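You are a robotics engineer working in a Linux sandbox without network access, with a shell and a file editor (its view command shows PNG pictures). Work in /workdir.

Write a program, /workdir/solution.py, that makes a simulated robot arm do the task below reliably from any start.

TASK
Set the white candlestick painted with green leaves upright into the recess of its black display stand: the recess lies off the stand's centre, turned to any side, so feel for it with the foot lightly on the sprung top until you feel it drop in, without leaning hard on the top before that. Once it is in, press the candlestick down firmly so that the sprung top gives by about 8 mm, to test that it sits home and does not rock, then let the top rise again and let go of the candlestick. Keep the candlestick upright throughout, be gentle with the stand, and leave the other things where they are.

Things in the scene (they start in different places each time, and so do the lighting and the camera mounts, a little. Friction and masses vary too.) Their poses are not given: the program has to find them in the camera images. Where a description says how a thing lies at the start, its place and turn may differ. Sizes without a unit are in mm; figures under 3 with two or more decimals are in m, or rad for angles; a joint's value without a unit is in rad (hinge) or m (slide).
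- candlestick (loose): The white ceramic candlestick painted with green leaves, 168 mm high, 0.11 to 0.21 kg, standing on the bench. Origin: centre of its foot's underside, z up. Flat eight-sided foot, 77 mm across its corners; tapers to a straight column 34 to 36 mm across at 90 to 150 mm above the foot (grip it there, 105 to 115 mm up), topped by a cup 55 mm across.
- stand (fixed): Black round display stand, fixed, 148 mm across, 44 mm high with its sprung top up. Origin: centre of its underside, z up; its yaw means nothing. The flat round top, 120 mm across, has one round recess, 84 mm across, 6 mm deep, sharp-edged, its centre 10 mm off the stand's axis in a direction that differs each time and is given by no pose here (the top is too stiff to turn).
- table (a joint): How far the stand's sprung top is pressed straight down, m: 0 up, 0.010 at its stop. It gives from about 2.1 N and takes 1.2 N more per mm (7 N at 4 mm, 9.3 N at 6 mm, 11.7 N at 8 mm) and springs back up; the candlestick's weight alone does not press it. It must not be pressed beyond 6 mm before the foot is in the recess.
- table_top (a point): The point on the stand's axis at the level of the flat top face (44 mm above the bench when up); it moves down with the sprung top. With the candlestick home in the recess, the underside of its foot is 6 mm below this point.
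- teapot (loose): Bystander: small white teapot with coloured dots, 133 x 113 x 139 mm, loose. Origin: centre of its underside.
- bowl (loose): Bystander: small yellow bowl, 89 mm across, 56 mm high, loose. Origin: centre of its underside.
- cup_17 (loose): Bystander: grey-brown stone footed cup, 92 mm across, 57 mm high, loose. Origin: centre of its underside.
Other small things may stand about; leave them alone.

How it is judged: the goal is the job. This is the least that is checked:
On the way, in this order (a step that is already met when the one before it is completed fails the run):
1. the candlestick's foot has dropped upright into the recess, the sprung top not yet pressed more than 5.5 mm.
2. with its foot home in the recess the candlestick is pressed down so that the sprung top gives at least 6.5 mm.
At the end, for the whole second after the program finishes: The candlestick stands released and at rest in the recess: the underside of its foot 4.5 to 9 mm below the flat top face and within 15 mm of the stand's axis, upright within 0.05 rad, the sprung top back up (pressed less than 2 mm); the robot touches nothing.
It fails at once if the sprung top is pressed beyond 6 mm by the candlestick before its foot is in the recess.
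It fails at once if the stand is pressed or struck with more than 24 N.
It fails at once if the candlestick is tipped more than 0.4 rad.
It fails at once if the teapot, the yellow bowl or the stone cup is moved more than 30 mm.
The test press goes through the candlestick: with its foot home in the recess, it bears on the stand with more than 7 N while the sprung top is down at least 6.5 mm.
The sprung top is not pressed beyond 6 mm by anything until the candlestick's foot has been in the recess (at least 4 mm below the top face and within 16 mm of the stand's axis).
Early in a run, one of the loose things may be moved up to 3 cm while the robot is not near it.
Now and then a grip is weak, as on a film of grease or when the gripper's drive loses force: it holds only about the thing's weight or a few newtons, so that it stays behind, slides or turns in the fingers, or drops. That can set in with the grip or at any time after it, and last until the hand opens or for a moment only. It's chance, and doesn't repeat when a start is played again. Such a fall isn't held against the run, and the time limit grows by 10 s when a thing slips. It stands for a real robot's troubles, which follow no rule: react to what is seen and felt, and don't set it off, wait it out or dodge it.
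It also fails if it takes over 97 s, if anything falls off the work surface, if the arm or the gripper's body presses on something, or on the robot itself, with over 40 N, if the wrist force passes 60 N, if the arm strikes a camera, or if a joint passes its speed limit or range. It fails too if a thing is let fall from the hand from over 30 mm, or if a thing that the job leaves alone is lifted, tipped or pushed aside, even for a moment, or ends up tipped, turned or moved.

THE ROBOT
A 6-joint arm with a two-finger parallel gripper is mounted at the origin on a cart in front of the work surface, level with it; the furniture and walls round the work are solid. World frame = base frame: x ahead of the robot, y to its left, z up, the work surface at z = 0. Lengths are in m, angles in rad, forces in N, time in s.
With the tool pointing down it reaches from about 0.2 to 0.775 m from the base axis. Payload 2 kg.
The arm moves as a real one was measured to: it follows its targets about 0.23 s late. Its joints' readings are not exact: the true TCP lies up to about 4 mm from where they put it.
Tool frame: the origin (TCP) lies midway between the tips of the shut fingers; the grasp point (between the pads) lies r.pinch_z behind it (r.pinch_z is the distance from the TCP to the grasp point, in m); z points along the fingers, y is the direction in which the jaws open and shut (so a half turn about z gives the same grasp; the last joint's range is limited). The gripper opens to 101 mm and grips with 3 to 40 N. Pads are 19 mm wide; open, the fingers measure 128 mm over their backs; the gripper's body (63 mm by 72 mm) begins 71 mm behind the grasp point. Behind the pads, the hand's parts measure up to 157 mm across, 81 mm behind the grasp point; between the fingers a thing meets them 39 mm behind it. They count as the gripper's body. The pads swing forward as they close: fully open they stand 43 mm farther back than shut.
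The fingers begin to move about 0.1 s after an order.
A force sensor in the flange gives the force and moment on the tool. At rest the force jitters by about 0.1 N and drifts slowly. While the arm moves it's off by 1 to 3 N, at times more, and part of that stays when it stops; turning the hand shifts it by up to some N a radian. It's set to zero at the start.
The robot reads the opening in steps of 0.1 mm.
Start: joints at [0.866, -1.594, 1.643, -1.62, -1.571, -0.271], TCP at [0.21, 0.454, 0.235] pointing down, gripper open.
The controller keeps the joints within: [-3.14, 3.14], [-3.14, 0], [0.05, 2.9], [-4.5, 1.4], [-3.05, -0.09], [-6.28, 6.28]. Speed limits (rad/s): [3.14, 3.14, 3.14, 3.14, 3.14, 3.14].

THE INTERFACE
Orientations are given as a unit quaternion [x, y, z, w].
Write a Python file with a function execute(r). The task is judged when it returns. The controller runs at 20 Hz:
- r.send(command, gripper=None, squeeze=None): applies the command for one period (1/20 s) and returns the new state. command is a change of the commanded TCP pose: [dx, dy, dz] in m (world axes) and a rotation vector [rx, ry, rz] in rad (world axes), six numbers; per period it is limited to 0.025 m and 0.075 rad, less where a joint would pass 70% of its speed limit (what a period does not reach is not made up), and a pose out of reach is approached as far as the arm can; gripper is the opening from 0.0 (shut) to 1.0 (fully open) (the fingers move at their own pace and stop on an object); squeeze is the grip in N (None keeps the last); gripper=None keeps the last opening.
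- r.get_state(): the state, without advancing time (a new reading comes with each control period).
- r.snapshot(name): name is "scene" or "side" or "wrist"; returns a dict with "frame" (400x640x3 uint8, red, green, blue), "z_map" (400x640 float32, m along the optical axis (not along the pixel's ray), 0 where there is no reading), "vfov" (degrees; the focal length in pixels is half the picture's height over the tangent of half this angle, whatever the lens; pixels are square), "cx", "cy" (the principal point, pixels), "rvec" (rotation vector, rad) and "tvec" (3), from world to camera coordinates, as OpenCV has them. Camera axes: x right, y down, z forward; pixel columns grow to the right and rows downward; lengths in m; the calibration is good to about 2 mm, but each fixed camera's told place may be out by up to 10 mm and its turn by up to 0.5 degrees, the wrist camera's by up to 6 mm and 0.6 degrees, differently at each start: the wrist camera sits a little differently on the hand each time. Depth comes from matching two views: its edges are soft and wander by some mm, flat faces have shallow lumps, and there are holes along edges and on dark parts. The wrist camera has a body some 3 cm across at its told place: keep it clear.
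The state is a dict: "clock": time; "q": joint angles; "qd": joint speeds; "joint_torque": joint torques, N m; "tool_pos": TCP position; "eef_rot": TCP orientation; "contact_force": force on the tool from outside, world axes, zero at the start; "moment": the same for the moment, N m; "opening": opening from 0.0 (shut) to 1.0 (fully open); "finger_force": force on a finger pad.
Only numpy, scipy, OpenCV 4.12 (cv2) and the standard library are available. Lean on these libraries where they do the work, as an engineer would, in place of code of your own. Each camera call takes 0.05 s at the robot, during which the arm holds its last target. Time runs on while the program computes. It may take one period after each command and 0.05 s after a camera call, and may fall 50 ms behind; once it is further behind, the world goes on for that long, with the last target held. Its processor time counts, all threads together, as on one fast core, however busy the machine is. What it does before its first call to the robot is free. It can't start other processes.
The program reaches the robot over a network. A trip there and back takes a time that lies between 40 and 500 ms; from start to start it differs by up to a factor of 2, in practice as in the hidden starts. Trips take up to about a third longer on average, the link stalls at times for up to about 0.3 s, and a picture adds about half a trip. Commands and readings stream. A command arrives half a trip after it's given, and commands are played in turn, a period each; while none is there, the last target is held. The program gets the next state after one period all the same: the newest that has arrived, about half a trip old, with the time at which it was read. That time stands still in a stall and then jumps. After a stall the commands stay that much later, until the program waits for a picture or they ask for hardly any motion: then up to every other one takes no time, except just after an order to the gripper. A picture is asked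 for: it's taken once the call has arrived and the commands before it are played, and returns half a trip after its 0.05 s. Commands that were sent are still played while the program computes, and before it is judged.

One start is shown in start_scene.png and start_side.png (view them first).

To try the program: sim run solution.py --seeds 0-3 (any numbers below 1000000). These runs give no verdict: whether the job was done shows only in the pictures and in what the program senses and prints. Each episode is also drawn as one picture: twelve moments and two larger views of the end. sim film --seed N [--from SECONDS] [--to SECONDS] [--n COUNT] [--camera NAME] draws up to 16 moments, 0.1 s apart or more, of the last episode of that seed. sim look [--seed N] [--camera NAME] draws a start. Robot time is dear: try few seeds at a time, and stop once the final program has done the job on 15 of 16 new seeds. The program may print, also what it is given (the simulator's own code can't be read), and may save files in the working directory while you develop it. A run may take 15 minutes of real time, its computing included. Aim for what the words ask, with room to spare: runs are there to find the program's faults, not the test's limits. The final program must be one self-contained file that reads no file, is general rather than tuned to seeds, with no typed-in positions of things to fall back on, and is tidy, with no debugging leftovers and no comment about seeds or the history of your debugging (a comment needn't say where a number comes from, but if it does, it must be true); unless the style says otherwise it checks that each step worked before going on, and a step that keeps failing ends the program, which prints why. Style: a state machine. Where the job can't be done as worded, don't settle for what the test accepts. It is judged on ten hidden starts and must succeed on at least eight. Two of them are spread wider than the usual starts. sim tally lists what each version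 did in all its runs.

View /workdir/start_scene.png

View /workdir/start_side.png

```bash
cd /workdir; ls -la; sim --help; sim run --help; sim look --help; sim film --help; nproc; python3 -c "import matplotlib; print('mpl')"
```

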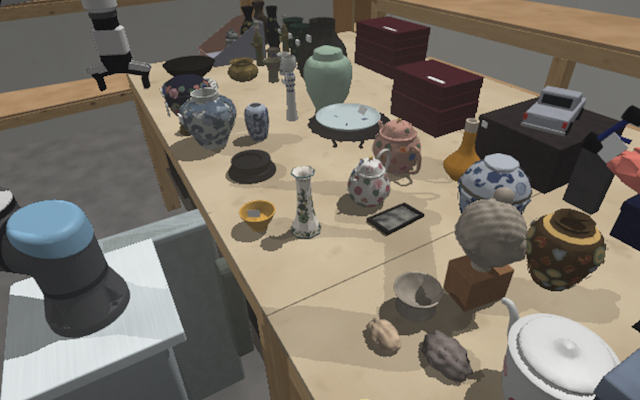

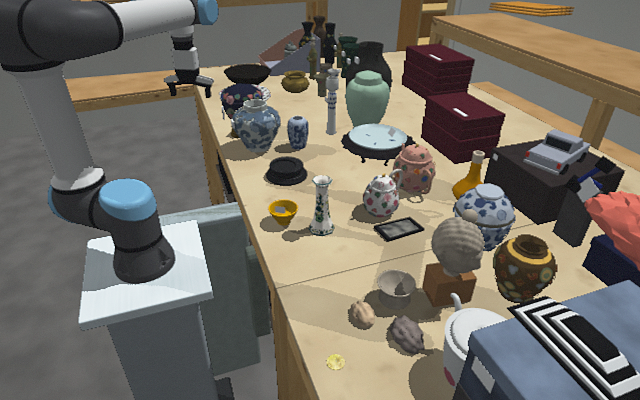

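```text
total 776
drwxr-xr-x  3 agent agent   4096 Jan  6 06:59 .
drwxr-xr-x 23 root  root    4096 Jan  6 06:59 ..
drwxr-xr-x  2 agent agent   4096 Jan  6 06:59 pics
-rw-r--r--  1 agent agent 341364 Jan  1  1970 start_scene.png
-rw-r--r--  1 agent agent 435454 Jan  1  1970 start_side.png
usage: sim [-h] {run,look,film,tally} ...

positional arguments:
  {run,look,film,tally}

options:
  -h, --help            show this help message and exit
usage: sim run [-h] [--seeds SEEDS] [--film] program

positional arguments:
  program

options:
  -h, --help     show this help message and exit
  --seeds SEEDS
  --film
usage: sim look [-h] [--seed SEED] [--camera CAMERA]

options:
  -h, --help       show this help message and exit
  --seed SEED
  --camera CAMERA
usage: sim film [-h] [--seed SEED] [--from START] [--to STOP] [--n N]
                [--camera CAMERA]

options:
  -h, --help       show this help message and exit
  --seed SEED
  --from START
  --to STOP
  --n N
  --camera CAMERA
4
Traceback (most recent call last):
  File "<string>", line 1, in <module>
    import matplotlib; print('mpl')
    ^^^^^^^^^^^^^^^^^
ModuleNotFoundError: No module named 'matplotlib'
```

```bash
cd /workdir; for s in 1 2 3 4 5 6; do sim look --seed $s --camera scene; done; sim look --seed 1 --camera wrist; ls pics; sim tally
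```

```text
picture: /workdir/pics/look_1.png
picture: /workdir/pics/look_2.png
picture: /workdir/pics/look_3.png
picture: /workdir/pics/look_4.png
picture: /workdir/pics/look_5.png
picture: /workdir/pics/look_6.png
picture: /workdir/pics/look_7.png
look_1.png
look_2.png
look_3.png
look_4.png
look_5.png
look_6.png
look_7.png
no runs yet
```

```bash
cd /workdir; python3 -c "
import cv2,numpy as np
I=[cv2.imread(f'pics/look_{i}.png') for i in range(1,8)]
print([i.shape for i in I])
I.append(I[0]*0)
cv2.imwrite('m.png',np.vstack([np.hstack(I[k:k+2]) for k in (0,2,4,6)]))"
```

View /workdir/m.png

```text
[(400, 640, 3), (400, 640, 3), (400, 640, 3), (400, 640, 3), (400, 640, 3), (400, 640, 3), (400, 640, 3)]
```

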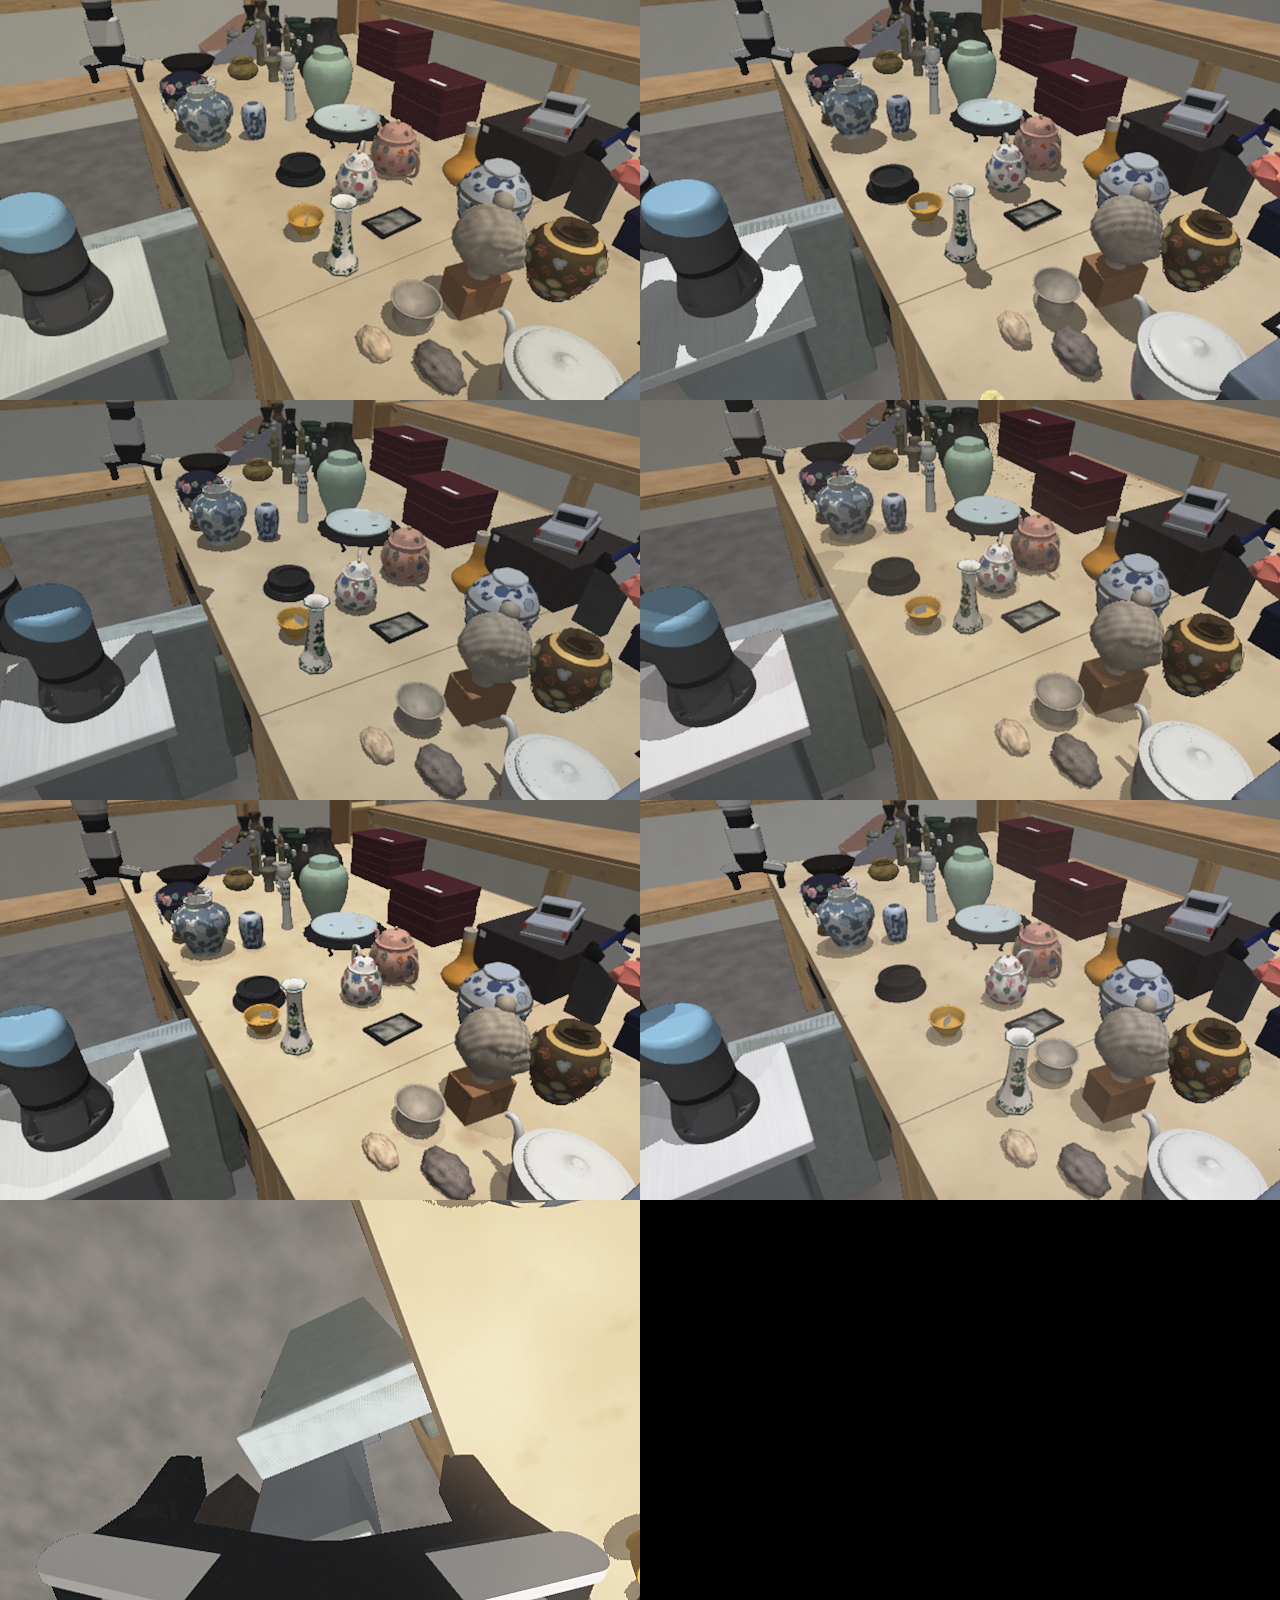

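```bash
cd /workdir; mkdir -p d; cat > p0.py <<'E'
import pickle,os,time,numpy as np
def execute(r):
    s=r.get_state(); print(s, r.pinch_z, [a for a in dir(r) if not a.startswith('_')])
    D={n:r.snapshot(n) for n in ('scene','side','wrist')}
    D['s']=r.get_state(); print(D['s']['clock'])
    pickle.dump(D,open('d/start_%d.pk'%time.time_ns(),'wb'))
E
sim run p0.py --seeds 1-6; ls d
```

```text
seed 1: ran (1.87 s, 0.06 s of it while the program computed)
  peaks (forces smoothed over 0.04 s; joint_speed as a share of its limit): {'wrist_N': 0.02, 'joint_speed': 0.0}
  printed:
    {'clock': 0.0, 'q': array([ 0.865704, -1.5939  ,  1.6434  , -1.6203  , -1.5708  , -0.271296]), 'qd': array([-5.67040668e-04,  3.13475647e-04, -1.75781978e-03, -5.96342934e-05,
            1.96106031e-03,  1.20187499e-03]), 'joint_torque': array([  0.04895224, -21.19722708, -22.47269694,  -2.43592276,
             0.04333095,   0.04436691]), 'tool_pos': array([0.21014664, 0.45368682, 0.23499387]), 'eef_rot': array([8.42709476e-01, 5.38368591e-01, 2.29392937e-06, 1.21823885e-06]), 'contact_force': array([0., 0., 0.]), 'moment': array([0.00975127, 0.00650047, 0.00367439]), 'finger_force': 0.0, 'opening': 1.0003174603174603} 0.015 ['Unreachable', 'get_state', 'pinch_z', 'send', 'snapshot']
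    0.5417
seed 2: ran (1.85 s)
  peaks (forces smoothed over 0.04 s; joint_speed as a share of its limit): {'wrist_N': 0.02, 'joint_speed': 0.0}
  printed:
    {'clock': 0.0, 'q': array([ 0.865704, -1.5939  ,  1.6434  , -1.6203  , -1.5708  , -0.271296]), 'qd': array([-0.00080527, -0.00087928,  0.00108838,  0.00070915,  0.00103539,
           -0.00186975]), 'joint_torque': array([ 3.87859903e-02, -2.12392475e+01, -2.24981536e+01, -2.44395251e+00,
           -5.02111415e-03, -3.43639449e-02]), 'tool_pos': array([0.21014664, 0.45368682, 0.23499387]), 'eef_rot': array([8.42709476e-01, 5.38368591e-01, 2.29392937e-06, 1.21823885e-06]), 'contact_force': array([0., 0., 0.]), 'moment': array([-0.00014969,  0.00141665,  0.00106828]), 'finger_force': 0.0, 'opening': 1.0003174603174603} 0.015 ['Unreachable', 'get_state', 'pinch_z', 'send', 'snapshot']
    0.5083
seed 3: ran (1.77 s)
  peaks (forces smoothed over 0.04 s; joint_speed as a share of its limit): {'wrist_N': 0.02, 'joint_speed': 0.0}
  printed:
    {'clock': 0.0, 'q': array([ 0.865704, -1.5939  ,  1.6434  , -1.6203  , -1.5708  , -0.271296]), 'qd': array([-1.11988545e-03,  9.31221094e-04,  8.25996469e-05,  1.08943080e-03,
           -4.99573934e-04, -1.42111827e-03]), 'joint_torque': array([-1.11255333e-03, -2.13098461e+01, -2.25088931e+01, -2.39047100e+00,
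            1.74740398e-02, -6.86154477e-03]), 'tool_pos': array([0.21014664, 0.45368682, 0.23499387]), 'eef_rot': array([8.42709476e-01, 5.38368591e-01, 2.29392937e-06, 1.21823885e-06]), 'contact_force': array([0., 0., 0.]), 'moment': array([-0.00767663,  0.00120237,  0.00585209]), 'finger_force': 0.0, 'opening': 1.0003174603174603} 0.015 ['Unreachable', 'get_state', 'pinch_z', 'send', 'snapshot']
    0.425
seed 4: ran (1.77 s)
  peaks (forces smoothed over 0.04 s; joint_speed as a share of its limit): {'wrist_N': 0.02, 'joint_speed': 0.0}
  printed:
    {'clock': 0.0, 'q': array([ 0.865704, -1.5939  ,  1.6434  , -1.6203  , -1.5708  , -0.271296]), 'qd': array([-4.10059363e-04,  4.29091183e-04, -6.69853131e-04, -8.32863384e-04,
           -1.00391570e-03, -1.05954787e-05]), 'joint_torque': array([  0.03047245, -21.27623463, -22.50910667,  -2.42504823,
            -0.04765336,  -0.02611165]), 'tool_pos': array([0.21014664, 0.45368682, 0.23499387]), 'eef_rot': array([8.42709476e-01, 5.38368591e-01, 2.29392937e-06, 1.21823885e-06]), 'contact_force': array([0., 0., 0.]), 'moment': array([ 0.00136178, -0.00254697,  0.01191858]), 'finger_force': 0.0, 'opening': 1.0003174603174603} 0.015 ['Unreachable', 'get_state', 'pinch_z', 'send', 'snapshot']
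    0.4333
seed 5: ran (1.69 s)
  peaks (forces smoothed over 0.04 s; joint_speed as a share of its limit): {'wrist_N': 0.02, 'joint_speed': 0.0}
  printed:
    {'clock': 0.0, 'q': array([ 0.865704, -1.5939  ,  1.6434  , -1.6203  , -1.5708  , -0.271308]), 'qd': array([ 0.00031784,  0.0019929 , -0.00105784, -0.00168522,  0.00046661,
           -0.00049506]), 'joint_torque': array([ 3.51877352e-02, -2.13636045e+01, -2.25568540e+01, -2.40307653e+00,
           -6.04478497e-02,  2.21682114e-02]), 'tool_pos': array([0.21014664, 0.45368682, 0.23499387]), 'eef_rot': array([8.42706246e-01, 5.38373647e-01, 2.29392207e-06, 1.21825261e-06]), 'contact_force': array([0., 0., 0.]), 'moment': array([-0.01147033, -0.00403424, -0.00097858]), 'finger_force': 0.0, 'opening': 1.0003174603174603} 0.015 ['Unreachable', 'get_state', 'pinch_z', 'send', 'snapshot']
    0.3583
seed 6: ran (1.72 s)
  peaks (forces smoothed over 0.04 s; joint_speed as a share of its limit): {'wrist_N': 0.02, 'joint_speed': 0.0}
  printed:
    {'clock': 0.0, 'q': array([ 0.865692, -1.5939  ,  1.6434  , -1.6203  , -1.5708  , -0.271296]), 'qd': array([-1.23401775e-03,  1.62379371e-03,  1.42709015e-05, -9.83703924e-04,
           -7.34201976e-04,  1.31927347e-04]), 'joint_torque': array([ 1.56490216e-02, -2.12812661e+01, -2.25013077e+01, -2.38037506e+00,
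            4.06012234e-02,  2.12909654e-02]), 'tool_pos': array([0.21015208, 0.4536843 , 0.23499387]), 'eef_rot': array([8.42712706e-01, 5.38363534e-01, 2.29392207e-06, 1.21825261e-06]), 'contact_force': array([0., 0., 0.]), 'moment': array([ 0.00141873, -0.00767613,  0.00529297]), 'finger_force': 0.0, 'opening': 1.0003174603174603} 0.015 ['Unreachable', 'get_state', 'pinch_z', 'send', 'snapshot']
    0.3833
6 run
start_1799218962540810629.pk
start_1799218962588606529.pk
start_1799218964120400351.pk
start_1799218965016072086.pk
start_1799218973003728349.pk
start_1799218975414063907.pk
```

```bash
cd /workdir; cat > u.py <<'E'
import pickle,glob,numpy as np,cv2
from scipy.spatial.transform import Rotation as Rot
np.set_printoptions(precision=4,suppress=True,linewidth=160)
def cam(s):
    R=Rot.from_rotvec(np.ravel(s['rvec'])).as_matrix(); t=np.ravel(s['tvec']); f=200/np.tan(np.radians(s['vfov'])/2)
    return R,-R.T@t,f
def cloud(s):
    R,c,f=cam(s); v,u=np.mgrid[:400,:640]; z=s['z_map']
    P=np.stack([(u-s['cx'])/f*z,(v-s['cy'])/f*z,z],-1)@R+c
    return P,z>0
def top(ss,res=.002,x0=0,x1=1,y0=-.6,y1=.7):
    H=np.full((int((x1-x0)/res),int((y1-y0)/res)),-1.);C=np.zeros(H.shape+(3,),np.uint8)
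    for s in ss:
        P,m=cloud(s);P=P[m];col=s['frame'][m];o=np.argsort(P[:,2]);P=P[o];col=col[o]
        i=((x1-P[:,0])/res).astype(int);j=((y1-P[:,1])/res).astype(int)
        k=(i>=0)&(i<H.shape[0])&(j>=0)&(j<H.shape[1])&(P[:,2]<.5)
        i,j,P,col=i[k],j[k],P[k],col[k];k=P[:,2]>H[i,j]
        H[i[k],j[k]]=P[k,2];C[i[k],j[k]]=col[k][:,::-1]
    Hc=cv2.applyColorMap(np.clip(H/.3*255,0,255).astype(np.uint8),cv2.COLORMAP_TURBO);Hc[H<-.05]=0
    return C,Hc
E
python3 -c "
from u import *
F=sorted(glob.glob('d/start*'))
for f in F:
  D=pickle.load(open(f,'rb'))
  for n in ('scene','side','wrist'):
    R,c,fo=cam(D[n]);
    if n=='wrist':
      T=Rot.from_quat(D['s']['eef_rot']).as_matrix(); print(T.T@(c-D['s']['tool_pos']),'\n',T.T@R.T)
    print(n,c,fo,D[n]['cx'],D[n]['cy'])
D=pickle.load(open(F[0],'rb'))
C,H=top([D['scene'],D['side']])
z=[cv2.applyColorMap(np.clip(D[n]['z_map']/k*255,0,255).astype(np.uint8),cv2.COLORMAP_TURBO) for n,k in (('scene',2),('wrist',.5))]
cv2.imwrite('m.png',np.vstack([np.hstack([C,H])[:,:1280],np.hstack(z)]))
"
```

View /workdir/m.png

```text
scene [ 0.1466 -0.7236  0.6206] 404.56489395155313 316.9122769989626 196.96941768612717
side [ 0.1284 -0.9907  0.8084] 437.7842321954397 329.1637382098322 199.74976940016586
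[ 0.0851 -0.0041 -0.1744] 
 [[ 0.0002 -0.9251 -0.3798]
 [ 1.      0.0002  0.0001]
 [-0.     -0.3798  0.9251]]
wrist [0.2422 0.5327 0.4094] 357.9403843004741 322.3487358592531 197.85125331812984
scene [ 0.1704 -0.707   0.6148] 404.56489395155313 316.9122769989626 196.96941768612717
side [ 0.1222 -0.9882  0.8126] 437.7842321954397 329.1637382098322 199.74976940016586
[ 0.0851 -0.0041 -0.1744] 
 [[ 0.0002 -0.9251 -0.3798]
 [ 1.      0.0002  0.0001]
 [-0.     -0.3798  0.9251]]
wrist [0.2422 0.5327 0.4094] 357.9403843004741 322.3487358592531 197.85125331812984
scene [ 0.1635 -0.7014  0.64  ] 404.56489395155313 316.9122769989626 196.96941768612717
side [ 0.1111 -0.9883  0.8133] 437.7842321954397 329.1637382098322 199.74976940016586
[ 0.0851 -0.0041 -0.1744] 
 [[ 0.0002 -0.9251 -0.3798]
 [ 1.      0.0002  0.0001]
 [-0.     -0.3798  0.9251]]
wrist [0.2422 0.5327 0.4094] 357.9403843004741 322.3487358592531 197.85125331812984
scene [ 0.1574 -0.711   0.6251] 404.56489395155313 316.9122769989626 196.96941768612717
side [ 0.1041 -0.9914  0.8058] 437.7842321954397 329.1637382098322 199.74976940016586
[ 0.0851 -0.0041 -0.1744] 
 [[ 0.0002 -0.9251 -0.3798]
 [ 1.      0.0002  0.0001]
 [-0.     -0.3798  0.9251]]
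wrist [0.2422 0.5327 0.4094] 357.9403843004741 322.3487358592531 197.85125331812984
scene [ 0.1613 -0.6963  0.6155] 404.56489395155313 316.9122769989626 196.96941768612717
side [ 0.131  -0.9987  0.8007] 437.7842321954397 329.1637382098322 199.74976940016586
[ 0.0851 -0.0041 -0.1744] 
 [[ 0.0002 -0.9251 -0.3798]
 [ 1.      0.0002  0.0001]
 [-0.     -0.3798  0.9251]]
wrist [0.2422 0.5327 0.4094] 357.9403843004741 322.3487358592531 197.85125331812984
scene [ 0.1712 -0.6953  0.6407] 404.56489395155313 316.9122769989626 196.96941768612717
side [ 0.1057 -0.994   0.8163] 437.7842321954397 329.1637382098322 199.74976940016586
[ 0.0851 -0.0041 -0.1744] 
 [[ 0.0002 -0.9251 -0.3798]
 [ 1.      0.0002  0.0001]
 [-0.     -0.3798  0.9251]]
wrist [0.2422 0.5327 0.4094] 357.9403843004741 322.3487358592531 197.85125331812984
```

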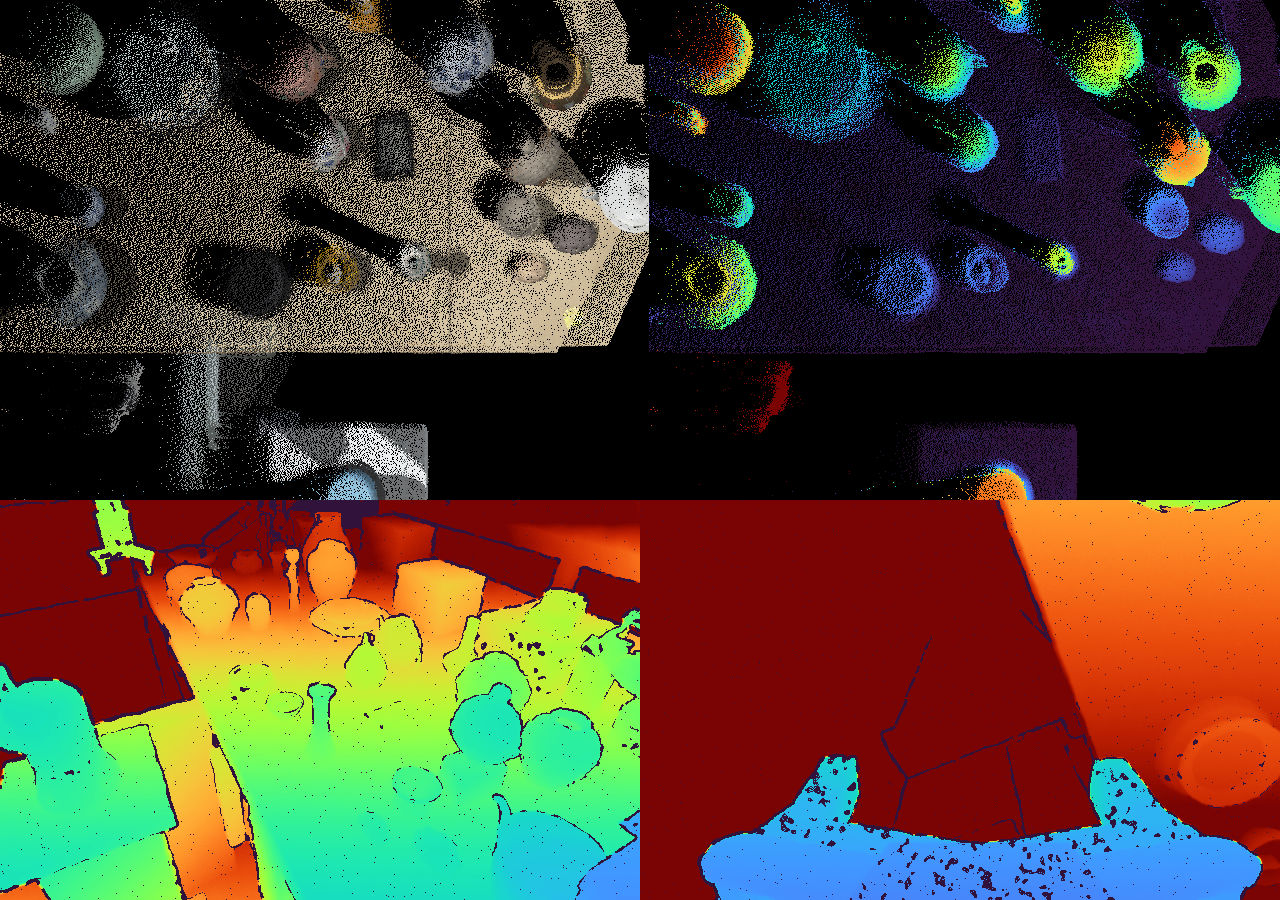

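```bash
cd /workdir; cat > kin.py <<'E'
from u import *
from scipy.optimize import least_squares
d=[.1625,0,0,.1333,.0997,.0996];a=[0,-.425,-.3922,0,0,0];al=[np.pi/2,0,0,np.pi/2,-np.pi/2,0]
def frames(q):
    T=np.diag([-1.,-1,1,1]);o=[]
    for i in range(6):
        c,s,ca,sa=np.cos(q[i]),np.sin(q[i]),np.cos(al[i]),np.sin(al[i])
        T=T@np.array([[c,-s*ca,s*sa,a[i]*c],[s,c*ca,-c*sa,a[i]*s],[0,sa,ca,d[i]],[0,0,0,1]]);o.append(T)
    return o
q0=np.array([ 0.865704, -1.5939  ,  1.6434  , -1.6203  , -1.5708  , -0.271296])
T0=np.eye(4);T0[:3,:3]=Rot.from_quat([8.42709476e-01, 5.38368591e-01,0,0]).as_matrix();T0[:3,3]=[0.21014664, 0.45368682, 0.23499387]
X=np.linalg.inv(frames(q0)[-1])@T0
def hand(az,p):
    z=np.array([np.cos(az)*np.cos(p),np.sin(az)*np.cos(p),-np.sin(p)]);x=np.array([np.cos(az)*np.sin(p),np.sin(az)*np.sin(p),np.cos(p)])
    return np.column_stack([x,np.cross(z,x),z])
def ik(p,R,q=q0):
    def f(q):
        T=frames(q)[-1]@X;return np.r_[T[:3,3]-p,.3*Rot.from_matrix(T[:3,:3]@R.T).as_rotvec()]
    return least_squares(f,q).x
if __name__=='__main__':
  print(X)
  for p in ([.44,.19,.16],[.36,.19,.16],[.36,.1,.16],[.55,.3,.16],[.48,-.13,.11],[.38,-.1,.11],[.55,-.3,.11]):
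    for az in (45,65,85,105):
        R=hand(np.radians(az),np.radians(25));q=ik(np.array(p),R,np.array([-.5,-1.6,2,-2,-1,-1.5]));F=frames(q)
        print(p,az,q.round(2),'elbow',F[1][:3,3].round(2),'w1',F[2][:3,3].round(2),'w2',F[4][:3,3].round(2))
E
python3 kin.py
cat > t1.py <<'E'
from u import *
from scipy import ndimage as nd
for f in sorted(glob.glob('d/start*')):
  D=pickle.load(open(f,'rb'));Ps=[];Cs=[]
  for n in ('scene','side'):
    P,m=cloud(D[n]);m&=(P[...,0]>.25)&(P[...,0]<.85)&(abs(P[...,1])<.6)&(P[...,2]>-.03);Ps.append(P[m]);Cs.append(D[n]['frame'][m])
    Q=P[m];k=abs(Q[:,2])<.025
    for t in (.01,.005,.003):
        w=np.linalg.lstsq(np.c_[Q[k,:2]-[.5,0],np.ones(k.sum())],Q[k,2],rcond=None)[0];e=Q[:,2]-np.c_[Q[:,:2]-[.5,0],np.ones(len(Q))]@w;k=abs(e)<t
    print(n,w,e[k].std());Q[:,2]=e;Ps[-1]=Q
  P=np.vstack(Ps);C=np.vstack(Cs)
  for name,k in (('tall',(P[:,2]>.09)),('dark',(P[:,2]>.03)&(P[:,2]<.055)&(C.max(1)<70))):
    Q=P[k];ij=((Q[:,:2]-[.25,-.6])/.006).astype(int);G=np.zeros((101,201),int);np.add.at(G,tuple(ij.T),1)
    L,n=nd.label(G>0,np.ones((3,3)));l=L[tuple(ij.T)]
    for i in range(1,n+1):
        q=Q[l==i]
        if len(q)>100: print('  ',name,len(q),q.mean(0),np.ptp(q[:,:2],axis=0),q[:,2].max().round(3),np.median(C[k][l==i],0))
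E
python3 t1.py | head -90
```

```text
[[-0.      1.     -0.     -0.0006]
 [-1.     -0.      0.     -0.0003]
 [ 0.      0.      1.      0.2334]
 [ 0.      0.      0.      1.    ]]
[0.44, 0.19, 0.16] 45 [-0.73 -2.14  2.77 -2.32 -0.44 -1.44] elbow [-0.17  0.15  0.52] w1 [ 0.06 -0.06  0.29] w2 [ 0.23 -0.02  0.3 ]
[0.44, 0.19, 0.16] 65 [-0.69 -1.84  2.45 -1.69 -0.5  -2.11] elbow [-0.09  0.07  0.57] w1 [ 0.16 -0.13  0.35] w2 [ 0.31 -0.08  0.3 ]
[0.44, 0.19, 0.16] 85 [-0.58 -1.55  2.13 -1.36 -0.64 -2.47] elbow [ 0.01 -0.01  0.59] w1 [ 0.28 -0.18  0.37] w2 [ 0.41 -0.11  0.3 ]
[0.44, 0.19, 0.16] 105 [-0.45 -1.31  1.82 -1.13 -0.81 -2.68] elbow [ 0.1  -0.05  0.57] w1 [ 0.41 -0.2   0.38] w2 [ 0.52 -0.1   0.3 ]
[0.36, 0.19, 0.16] 45 [-1.27 -2.75  2.63 -0.66 -0.64 -2.47] elbow [-0.12  0.38  0.32] w1 [-0.    0.    0.37] w2 [ 0.15 -0.02  0.3 ]
[0.36, 0.19, 0.16] 65 [-0.91 -2.12  2.53 -1.2  -0.64 -2.46] elbow [-0.14  0.18  0.52] w1 [ 0.08 -0.11  0.37] w2 [ 0.23 -0.08  0.3 ]
[0.36, 0.19, 0.16] 85 [-0.71 -1.74  2.29 -1.22 -0.74 -2.61] elbow [-0.05  0.05  0.58] w1 [ 0.2  -0.17  0.38] w2 [ 0.33 -0.11  0.3 ]
[0.36, 0.19, 0.16] 105 [-0.53 -1.48  2.02 -1.12 -0.88 -2.74] elbow [ 0.03 -0.02  0.59] w1 [ 0.32 -0.19  0.38] w2 [ 0.44 -0.1   0.3 ]
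[0.36, 0.1, 0.16] 45 [-1.46 -2.41  2.58 -0.81 -0.78 -2.65] elbow [-0.04  0.31  0.45] w1 [ 0.01 -0.07  0.38] w2 [ 0.15 -0.11  0.3 ]
[0.36, 0.1, 0.16] 65 [-1.12 -1.93  2.41 -1.11 -0.79 -2.66] elbow [-0.07  0.13  0.56] w1 [ 0.09 -0.18  0.38] w2 [ 0.23 -0.17  0.3 ]
[0.36, 0.1, 0.16] 85 [-0.89 -1.63  2.17 -1.12 -0.89 -2.75] elbow [-0.01  0.02  0.59] w1 [ 0.2  -0.24  0.38] w2 [ 0.33 -0.2   0.3 ]
[0.36, 0.1, 0.16] 105 [-0.69 -1.41  1.93 -1.04 -1.02 -2.85] elbow [ 0.05 -0.04  0.58] w1 [ 0.32 -0.26  0.39] w2 [ 0.44 -0.19  0.3 ]
[0.55, 0.3, 0.16] 45 [-0.14 -1.35  2.48 -3.61 -0.76 -0.51] elbow [ 0.09 -0.01  0.58] w1 [ 0.26 -0.04  0.22] w2 [0.34 0.09 0.3 ]
[0.55, 0.3, 0.16] 65 [-0.26 -1.39  2.33 -2.87 -0.47 -1.17] elbow [ 0.07 -0.02  0.58] w1 [ 0.3  -0.08  0.27] w2 [0.42 0.03 0.3 ]
[0.55, 0.3, 0.16] 85 [-0.26 -1.33  1.98 -1.88 -0.47 -1.96] elbow [ 0.1  -0.03  0.57] w1 [ 0.4  -0.11  0.33] w2 [ 0.52 -0.    0.3 ]
[0.55, 0.3, 0.16] 105 [-0.2  -1.11  1.56 -1.27 -0.62 -2.44] elbow [ 0.19 -0.04  0.54] w1 [ 0.53 -0.11  0.37] w2 [0.63 0.01 0.3 ]
[0.48, -0.13, 0.11] 45 [-1.22 -1.45  2.19 -1.58 -0.61 -2.41] elbow [ 0.02 -0.05  0.58] w1 [ 0.12 -0.32  0.32] w2 [ 0.27 -0.34  0.25]
[0.48, -0.13, 0.11] 65 [-1.1  -1.23  1.86 -1.28 -0.78 -2.65] elbow [ 0.06 -0.13  0.56] w1 [ 0.21 -0.41  0.33] w2 [ 0.35 -0.4   0.25]
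[0.48, -0.13, 0.11] 85 [-0.97 -1.03  1.54 -1.05 -0.96 -2.81] elbow [ 0.12 -0.18  0.53] w1 [ 0.32 -0.46  0.34] w2 [ 0.45 -0.43  0.25]
[0.48, -0.13, 0.11] 105 [-0.84 -0.86  1.24 -0.86 -1.15 -2.93] elbow [ 0.19 -0.21  0.48] w1 [ 0.43 -0.48  0.34] w2 [ 0.56 -0.42  0.25]
[0.38, -0.1, 0.11] 45 [-1.47 -1.63  2.35 -1.35 -0.79 -2.66] elbow [-0.    0.03  0.59] w1 [ 0.03 -0.27  0.33] w2 [ 0.17 -0.31  0.25]
[0.38, -0.1, 0.11] 65 [-1.28 -1.4   2.08 -1.24 -0.92 -2.78] elbow [ 0.02 -0.07  0.58] w1 [ 0.11 -0.36  0.33] w2 [ 0.25 -0.37  0.25]
[0.38, -0.1, 0.11] 85 [-1.1  -1.22  1.82 -1.11 -1.07 -2.88] elbow [ 0.07 -0.13  0.56] w1 [ 0.21 -0.42  0.34] w2 [ 0.35 -0.4   0.25]
[0.38, -0.1, 0.11] 105 [-0.93 -1.07  1.59 -0.99 -1.23 -2.97] elbow [ 0.12 -0.16  0.54] w1 [ 0.33 -0.44  0.34] w2 [ 0.46 -0.39  0.25]
[0.55, -0.3, 0.11] 45 [-1.21 -1.08  1.68 -1.45 -0.6  -2.39] elbow [ 0.07 -0.19  0.54] w1 [ 0.19 -0.49  0.32] w2 [ 0.34 -0.51  0.25]
[0.55, -0.3, 0.11] 65 [-1.12 -0.85  1.25 -1.03 -0.79 -2.67] elbow [ 0.12 -0.25  0.48] w1 [ 0.28 -0.58  0.33] w2 [ 0.42 -0.57  0.25]
[0.55, -0.3, 0.11] 85 [-1.02 -0.6   0.78 -0.7  -1.   -2.84] elbow [ 0.18 -0.3   0.4 ] w1 [ 0.38 -0.63  0.34] w2 [ 0.52 -0.6   0.25]
[0.55, -0.3, 0.11] 105 [-0.91 -0.22 -0.   -0.26 -1.2  -2.96] elbow [ 0.25 -0.33  0.26] w1 [ 0.49 -0.63  0.34] w2 [ 0.62 -0.59  0.25]
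scene [0.0022 0.0086 0.0022] 0.00131545938201372
side [0.0078 0.0061 0.0035] 0.0015089221738396187
   tall 426 [0.2708 0.2554 0.5739] [0.0552 0.0857] 0.603 [ 64.  88. 106.]
   tall 221 [0.2606 0.4292 0.3165] [0.0277 0.0557] 0.339 [91. 90. 90.]
   tall 2724 [0.4266 0.5277 0.1354] [0.1932 0.1165] 0.182 [ 88.  98. 106.]
   tall 1031 [ 0.4764 -0.1277  0.139 ] [0.0656 0.0654] 0.167 [141. 138. 131.]
   tall 7094 [ 0.5925 -0.5548  0.1217] [0.1708 0.1586] 0.185 [214. 215. 213.]
   tall 418 [0.5862 0.5198 0.1055] [0.0876 0.087 ] 0.12 [109. 117. 127.]
   tall 6288 [ 0.6705 -0.3793  0.181 ] [0.1425 0.1425] 0.242 [107. 101.  92.]
   tall 884 [0.7096 0.0481 0.1089] [0.0954 0.1163] 0.134 [159. 155. 151.]
   tall 211 [0.7504 0.5938 0.1837] [0.0525 0.0192] 0.232 [126. 127. 123.]
   tall 4247 [ 0.8136 -0.4291  0.1232] [0.0825 0.1458] 0.156 [73. 59. 42.]
   tall 1141 [ 0.8311 -0.208   0.1274] [0.0557 0.1639] 0.168 [135. 140. 146.]
   tall 819 [0.8308 0.1104 0.1137] [0.0469 0.1162] 0.146 [141. 109.  98.]
   tall 949 [0.8331 0.5538 0.1612] [0.0404 0.0918] 0.237 [ 99. 115. 103.]
   dark 1350 [0.4331 0.1883 0.0396] [0.1228 0.1326] 0.049 [49. 49. 50.]
   dark 260 [ 0.8089 -0.4322  0.0457] [0.0592 0.0961] 0.055 [53. 46. 34.]
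scene [0.0031 0.0061 0.0008] 0.0013232242010261942
side [ 0.001  -0.0022 -0.004 ] 0.0015105698679213897
   tall 313 [0.2728 0.2416 0.5619] [0.0569 0.0753] 0.584 [ 71.  98. 115.]
   tall 304 [0.2626 0.4262 0.3219] [0.0329 0.0834] 0.478 [125.5 123.5 121. ]
   tall 2860 [0.4312 0.5174 0.1365] [0.1832 0.1326] 0.182 [103. 109. 115.]
   tall 1084 [ 0.5221 -0.164   0.1387] [0.0577 0.088 ] 0.167 [149. 142. 130.]
   tall 7038 [ 0.6012 -0.5582  0.1224] [0.1695 0.1454] 0.188 [204. 201. 192.]
   tall 469 [0.5897 0.5094 0.1048] [0.0831 0.0987] 0.119 [127. 135. 144.]
   tall 11004 [ 0.7305 -0.4082  0.1581] [0.2116 0.1982] 0.241 [98. 91. 79.]
   tall 915 [0.697  0.0396 0.1087] [0.102  0.1129] 0.137 [190. 182. 171.]
   tall 471 [0.7617 0.5889 0.1706] [0.0485 0.0282] 0.23 [133. 132. 126.]
   tall 1169 [ 0.8347 -0.2191  0.1242] [0.0563 0.1687] 0.178 [124. 127. 129.]
   tall 725 [0.8342 0.1023 0.1104] [0.0416 0.1203] 0.14 [151. 111.  98.]
   tall 895 [0.8356 0.5462 0.1588] [0.0309 0.0978] 0.219 [100. 114.  98.]
   dark 1173 [0.6148 0.2162 0.0395] [0.1197 0.1258] 0.047 [37. 38. 39.]
   dark 278 [ 0.8133 -0.4431  0.0462] [0.0519 0.0977] 0.055 [54. 45. 33.]
scene [-0.0029  0.0002  0.0056] 0.0013129087344653171
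side [-0.0025  0.0049 -0.0001] 0.0015113784338446014
   tall 328 [0.2679 0.2395 0.5698] [0.0474 0.0892] 0.597 [56. 70. 81.]
   tall 191 [0.258  0.4222 0.315 ] [0.0254 0.0662] 0.339 [71. 70. 69.]
   tall 2902 [0.4203 0.5196 0.1364] [0.1903 0.1246] 0.179 [ 95. 102. 107.]
   tall 859 [ 0.5467 -0.0475  0.1367] [0.0711 0.0652] 0.167 [128. 124. 115.]
   tall 7068 [ 0.5917 -0.5581  0.1221] [0.1668 0.1487] 0.196 [215. 215. 211.]
   tall 468 [0.5782 0.5109 0.1061] [0.0819 0.1021] 0.124 [121.5 129.  137.5]
   tall 6425 [ 0.6657 -0.3862  0.1809] [0.1233 0.1385] 0.241 [112. 104.  93.]
   tall 859 [0.6901 0.0491 0.1081] [0.1062 0.125 ] 0.136 [176. 171. 164.]
   tall 450 [0.747  0.5902 0.1693] [0.0465 0.0251] 0.231 [112. 112. 108.]
   tall 1566 [ 0.8291 -0.2196  0.1274] [0.0842 0.1644] 0.171 [125. 129. 134.]
   tall 4543 [ 0.8101 -0.4377  0.1233] [0.0833 0.1489] 0.157 [72. 58. 43.]
   tall 1024 [0.8274 0.101  0.114 ] [0.0544 0.1252] 0.145 [154. 117. 103.]
   tall 1265 [0.8285 0.541  0.1639] [0.048  0.1016] 0.24 [ 94. 106.  93.]
   dark 137 [0.4237 0.5205 0.0437] [0.1285 0.0671] 0.055 [61. 62. 63.]
   dark 1380 [0.4548 0.2114 0.0396] [0.1213 0.1279] 0.049 [61.5 58.  53. ]
   dark 363 [ 0.8067 -0.4422  0.0453] [0.0627 0.1036] 0.055 [52. 46. 37.]
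scene [ 0.0044 -0.0035 -0.0042] 0.0013336699746298306
side [ 0.0048 -0.0076 -0.0068] 0.001512703021732356
   tall 374 [0.2726 0.2499 0.5677] [0.0547 0.0801] 0.593 [57. 77. 91.]
   tall 297 [0.2617 0.4362 0.323 ] [0.0365 0.089 ] 0.486 [80. 82. 80.]
   tall 2739 [0.4298 0.5239 0.1358] [0.1924 0.1207] 0.181 [ 87.  95. 103.]
   tall 1065 [ 0.4609 -0.1182  0.1385] [0.0662 0.0864] 0.168 [119. 117. 112.]
   tall 6717 [ 0.6003 -0.5546  0.1228] [0.1705 0.1548] 0.208 [202. 204. 203.]
   tall 440 [0.5861 0.5141 0.1045] [0.0862 0.1083] 0.121 [108. 116. 126.]
   tall 881 [0.6541 0.0338 0.1076] [0.095  0.1241] 0.133 [169. 166. 162.]
   tall 10919 [ 0.7296 -0.4031  0.1578] [0.2151 0.2186] 0.24 [87. 81. 72.]
   tall 320 [0.7587 0.5922 0.1815] [0.0556 0.0248] 0.234 [106. 107. 105.]
   tall 1152 [ 0.8326 -0.2114  0.1259] [0.0644 0.1643] 0.169 [130.  135.5 142. ]
   tall 748 [0.8325 0.1066 0.112 ] [0.0447 0.1157] 0.145 [145. 112. 101.]
   tall 896 [0.8341 0.551  0.1591] [0.0363 0.088 ] 0.227 [ 88. 102.  91.]
   dark 102 [0.4374 0.5209 0.0428] [0.1198 0.0544] 0.055 [50. 56. 63.]
   dark 1310 [0.5281 0.1868 0.0411] [0.1226 0.1254] 0.05 [41. 41. 44.]
   dark 102 [ 0.688  -0.3992  0.0419] [0.1021 0.0752] 0.055 [68.5 50.  34.5]
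   dark 361 [ 0.8146 -0.4421  0.0458] [0.0563 0.1079] 0.055 [52. 44. 33.]
scene [-0.001  -0.0024 -0.0019] 0.0013123797005717328
side [0.0043 0.0044 0.0066] 0.0015089111731543274
   tall 354 [0.2679 0.2494 0.5745] [0.0451 0.0915] 0.603 [47. 63. 73.]
   tall 257 [0.2598 0.4281 0.3167] [0.0293 0.0636] 0.34 [61. 60. 61.]
   tall 2821 [0.4236 0.5238 0.1356] [0.1838 0.1211] 0.18 [ 95. 105. 111.]
   tall 959 [ 0.4727 -0.0279  0.1376] [0.0619 0.0777] 0.167 [109. 104.  98.]
   tall 7118 [ 0.6    -0.5556  0.1229] [0.1792 0.1505] 0.209 [228. 225. 221.]
   tall 452 [0.5817 0.5148 0.1052] [0.0808 0.0981] 0.119 [125.5 132.  143. ]
   tall 6809 [ 0.673  -0.384   0.1811] [0.1317 0.1411] 0.241 [117. 108.  96.]
   tall 901 [0.713  0.0582 0.1086] [0.0979 0.1421] 0.136 [192. 184. 177.]
   tall 335 [0.7544 0.5941 0.1801] [0.0397 0.0178] 0.236 [110. 108. 104.]
   tall 4487 [ 0.8156 -0.4349  0.1226] [0.0775 0.1495] 0.159 [73. 57. 40.]
   tall 1341 [ 0.8341 -0.2177  0.1259] [0.0638 0.1521] 0.18 [134. 136. 140.]
   tall 806 [0.8319 0.1064 0.1124] [0.0446 0.1202] 0.143 [169. 124. 108.]
   tall 1028 [0.833  0.55   0.1606] [0.0376 0.0985] 0.226 [86. 98. 85.]
   dark 246 [0.4255 0.5263 0.0424] [0.1263 0.0585] 0.055 [51. 55. 57.]
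   dark 1317 [0.4707 0.1963 0.0403] [0.1174 0.1462] 0.054 [43. 42. 44.]
   dark 121 [ 0.5533 -0.5599  0.043 ] [0.0306 0.0675] 0.055 [65. 60. 60.]
   dark 125 [0.5818 0.5054 0.0415] [0.0785 0.0535] 0.055 [42. 47. 57.]
   dark 381 [ 0.6416 -0.3617  0.0426] [0.0193 0.0733] 0.055 [62. 46. 34.]
   dark 220 [ 0.7056 -0.4046  0.044 ] [0.0819 0.0277] 0.055 [64. 48. 35.]
```

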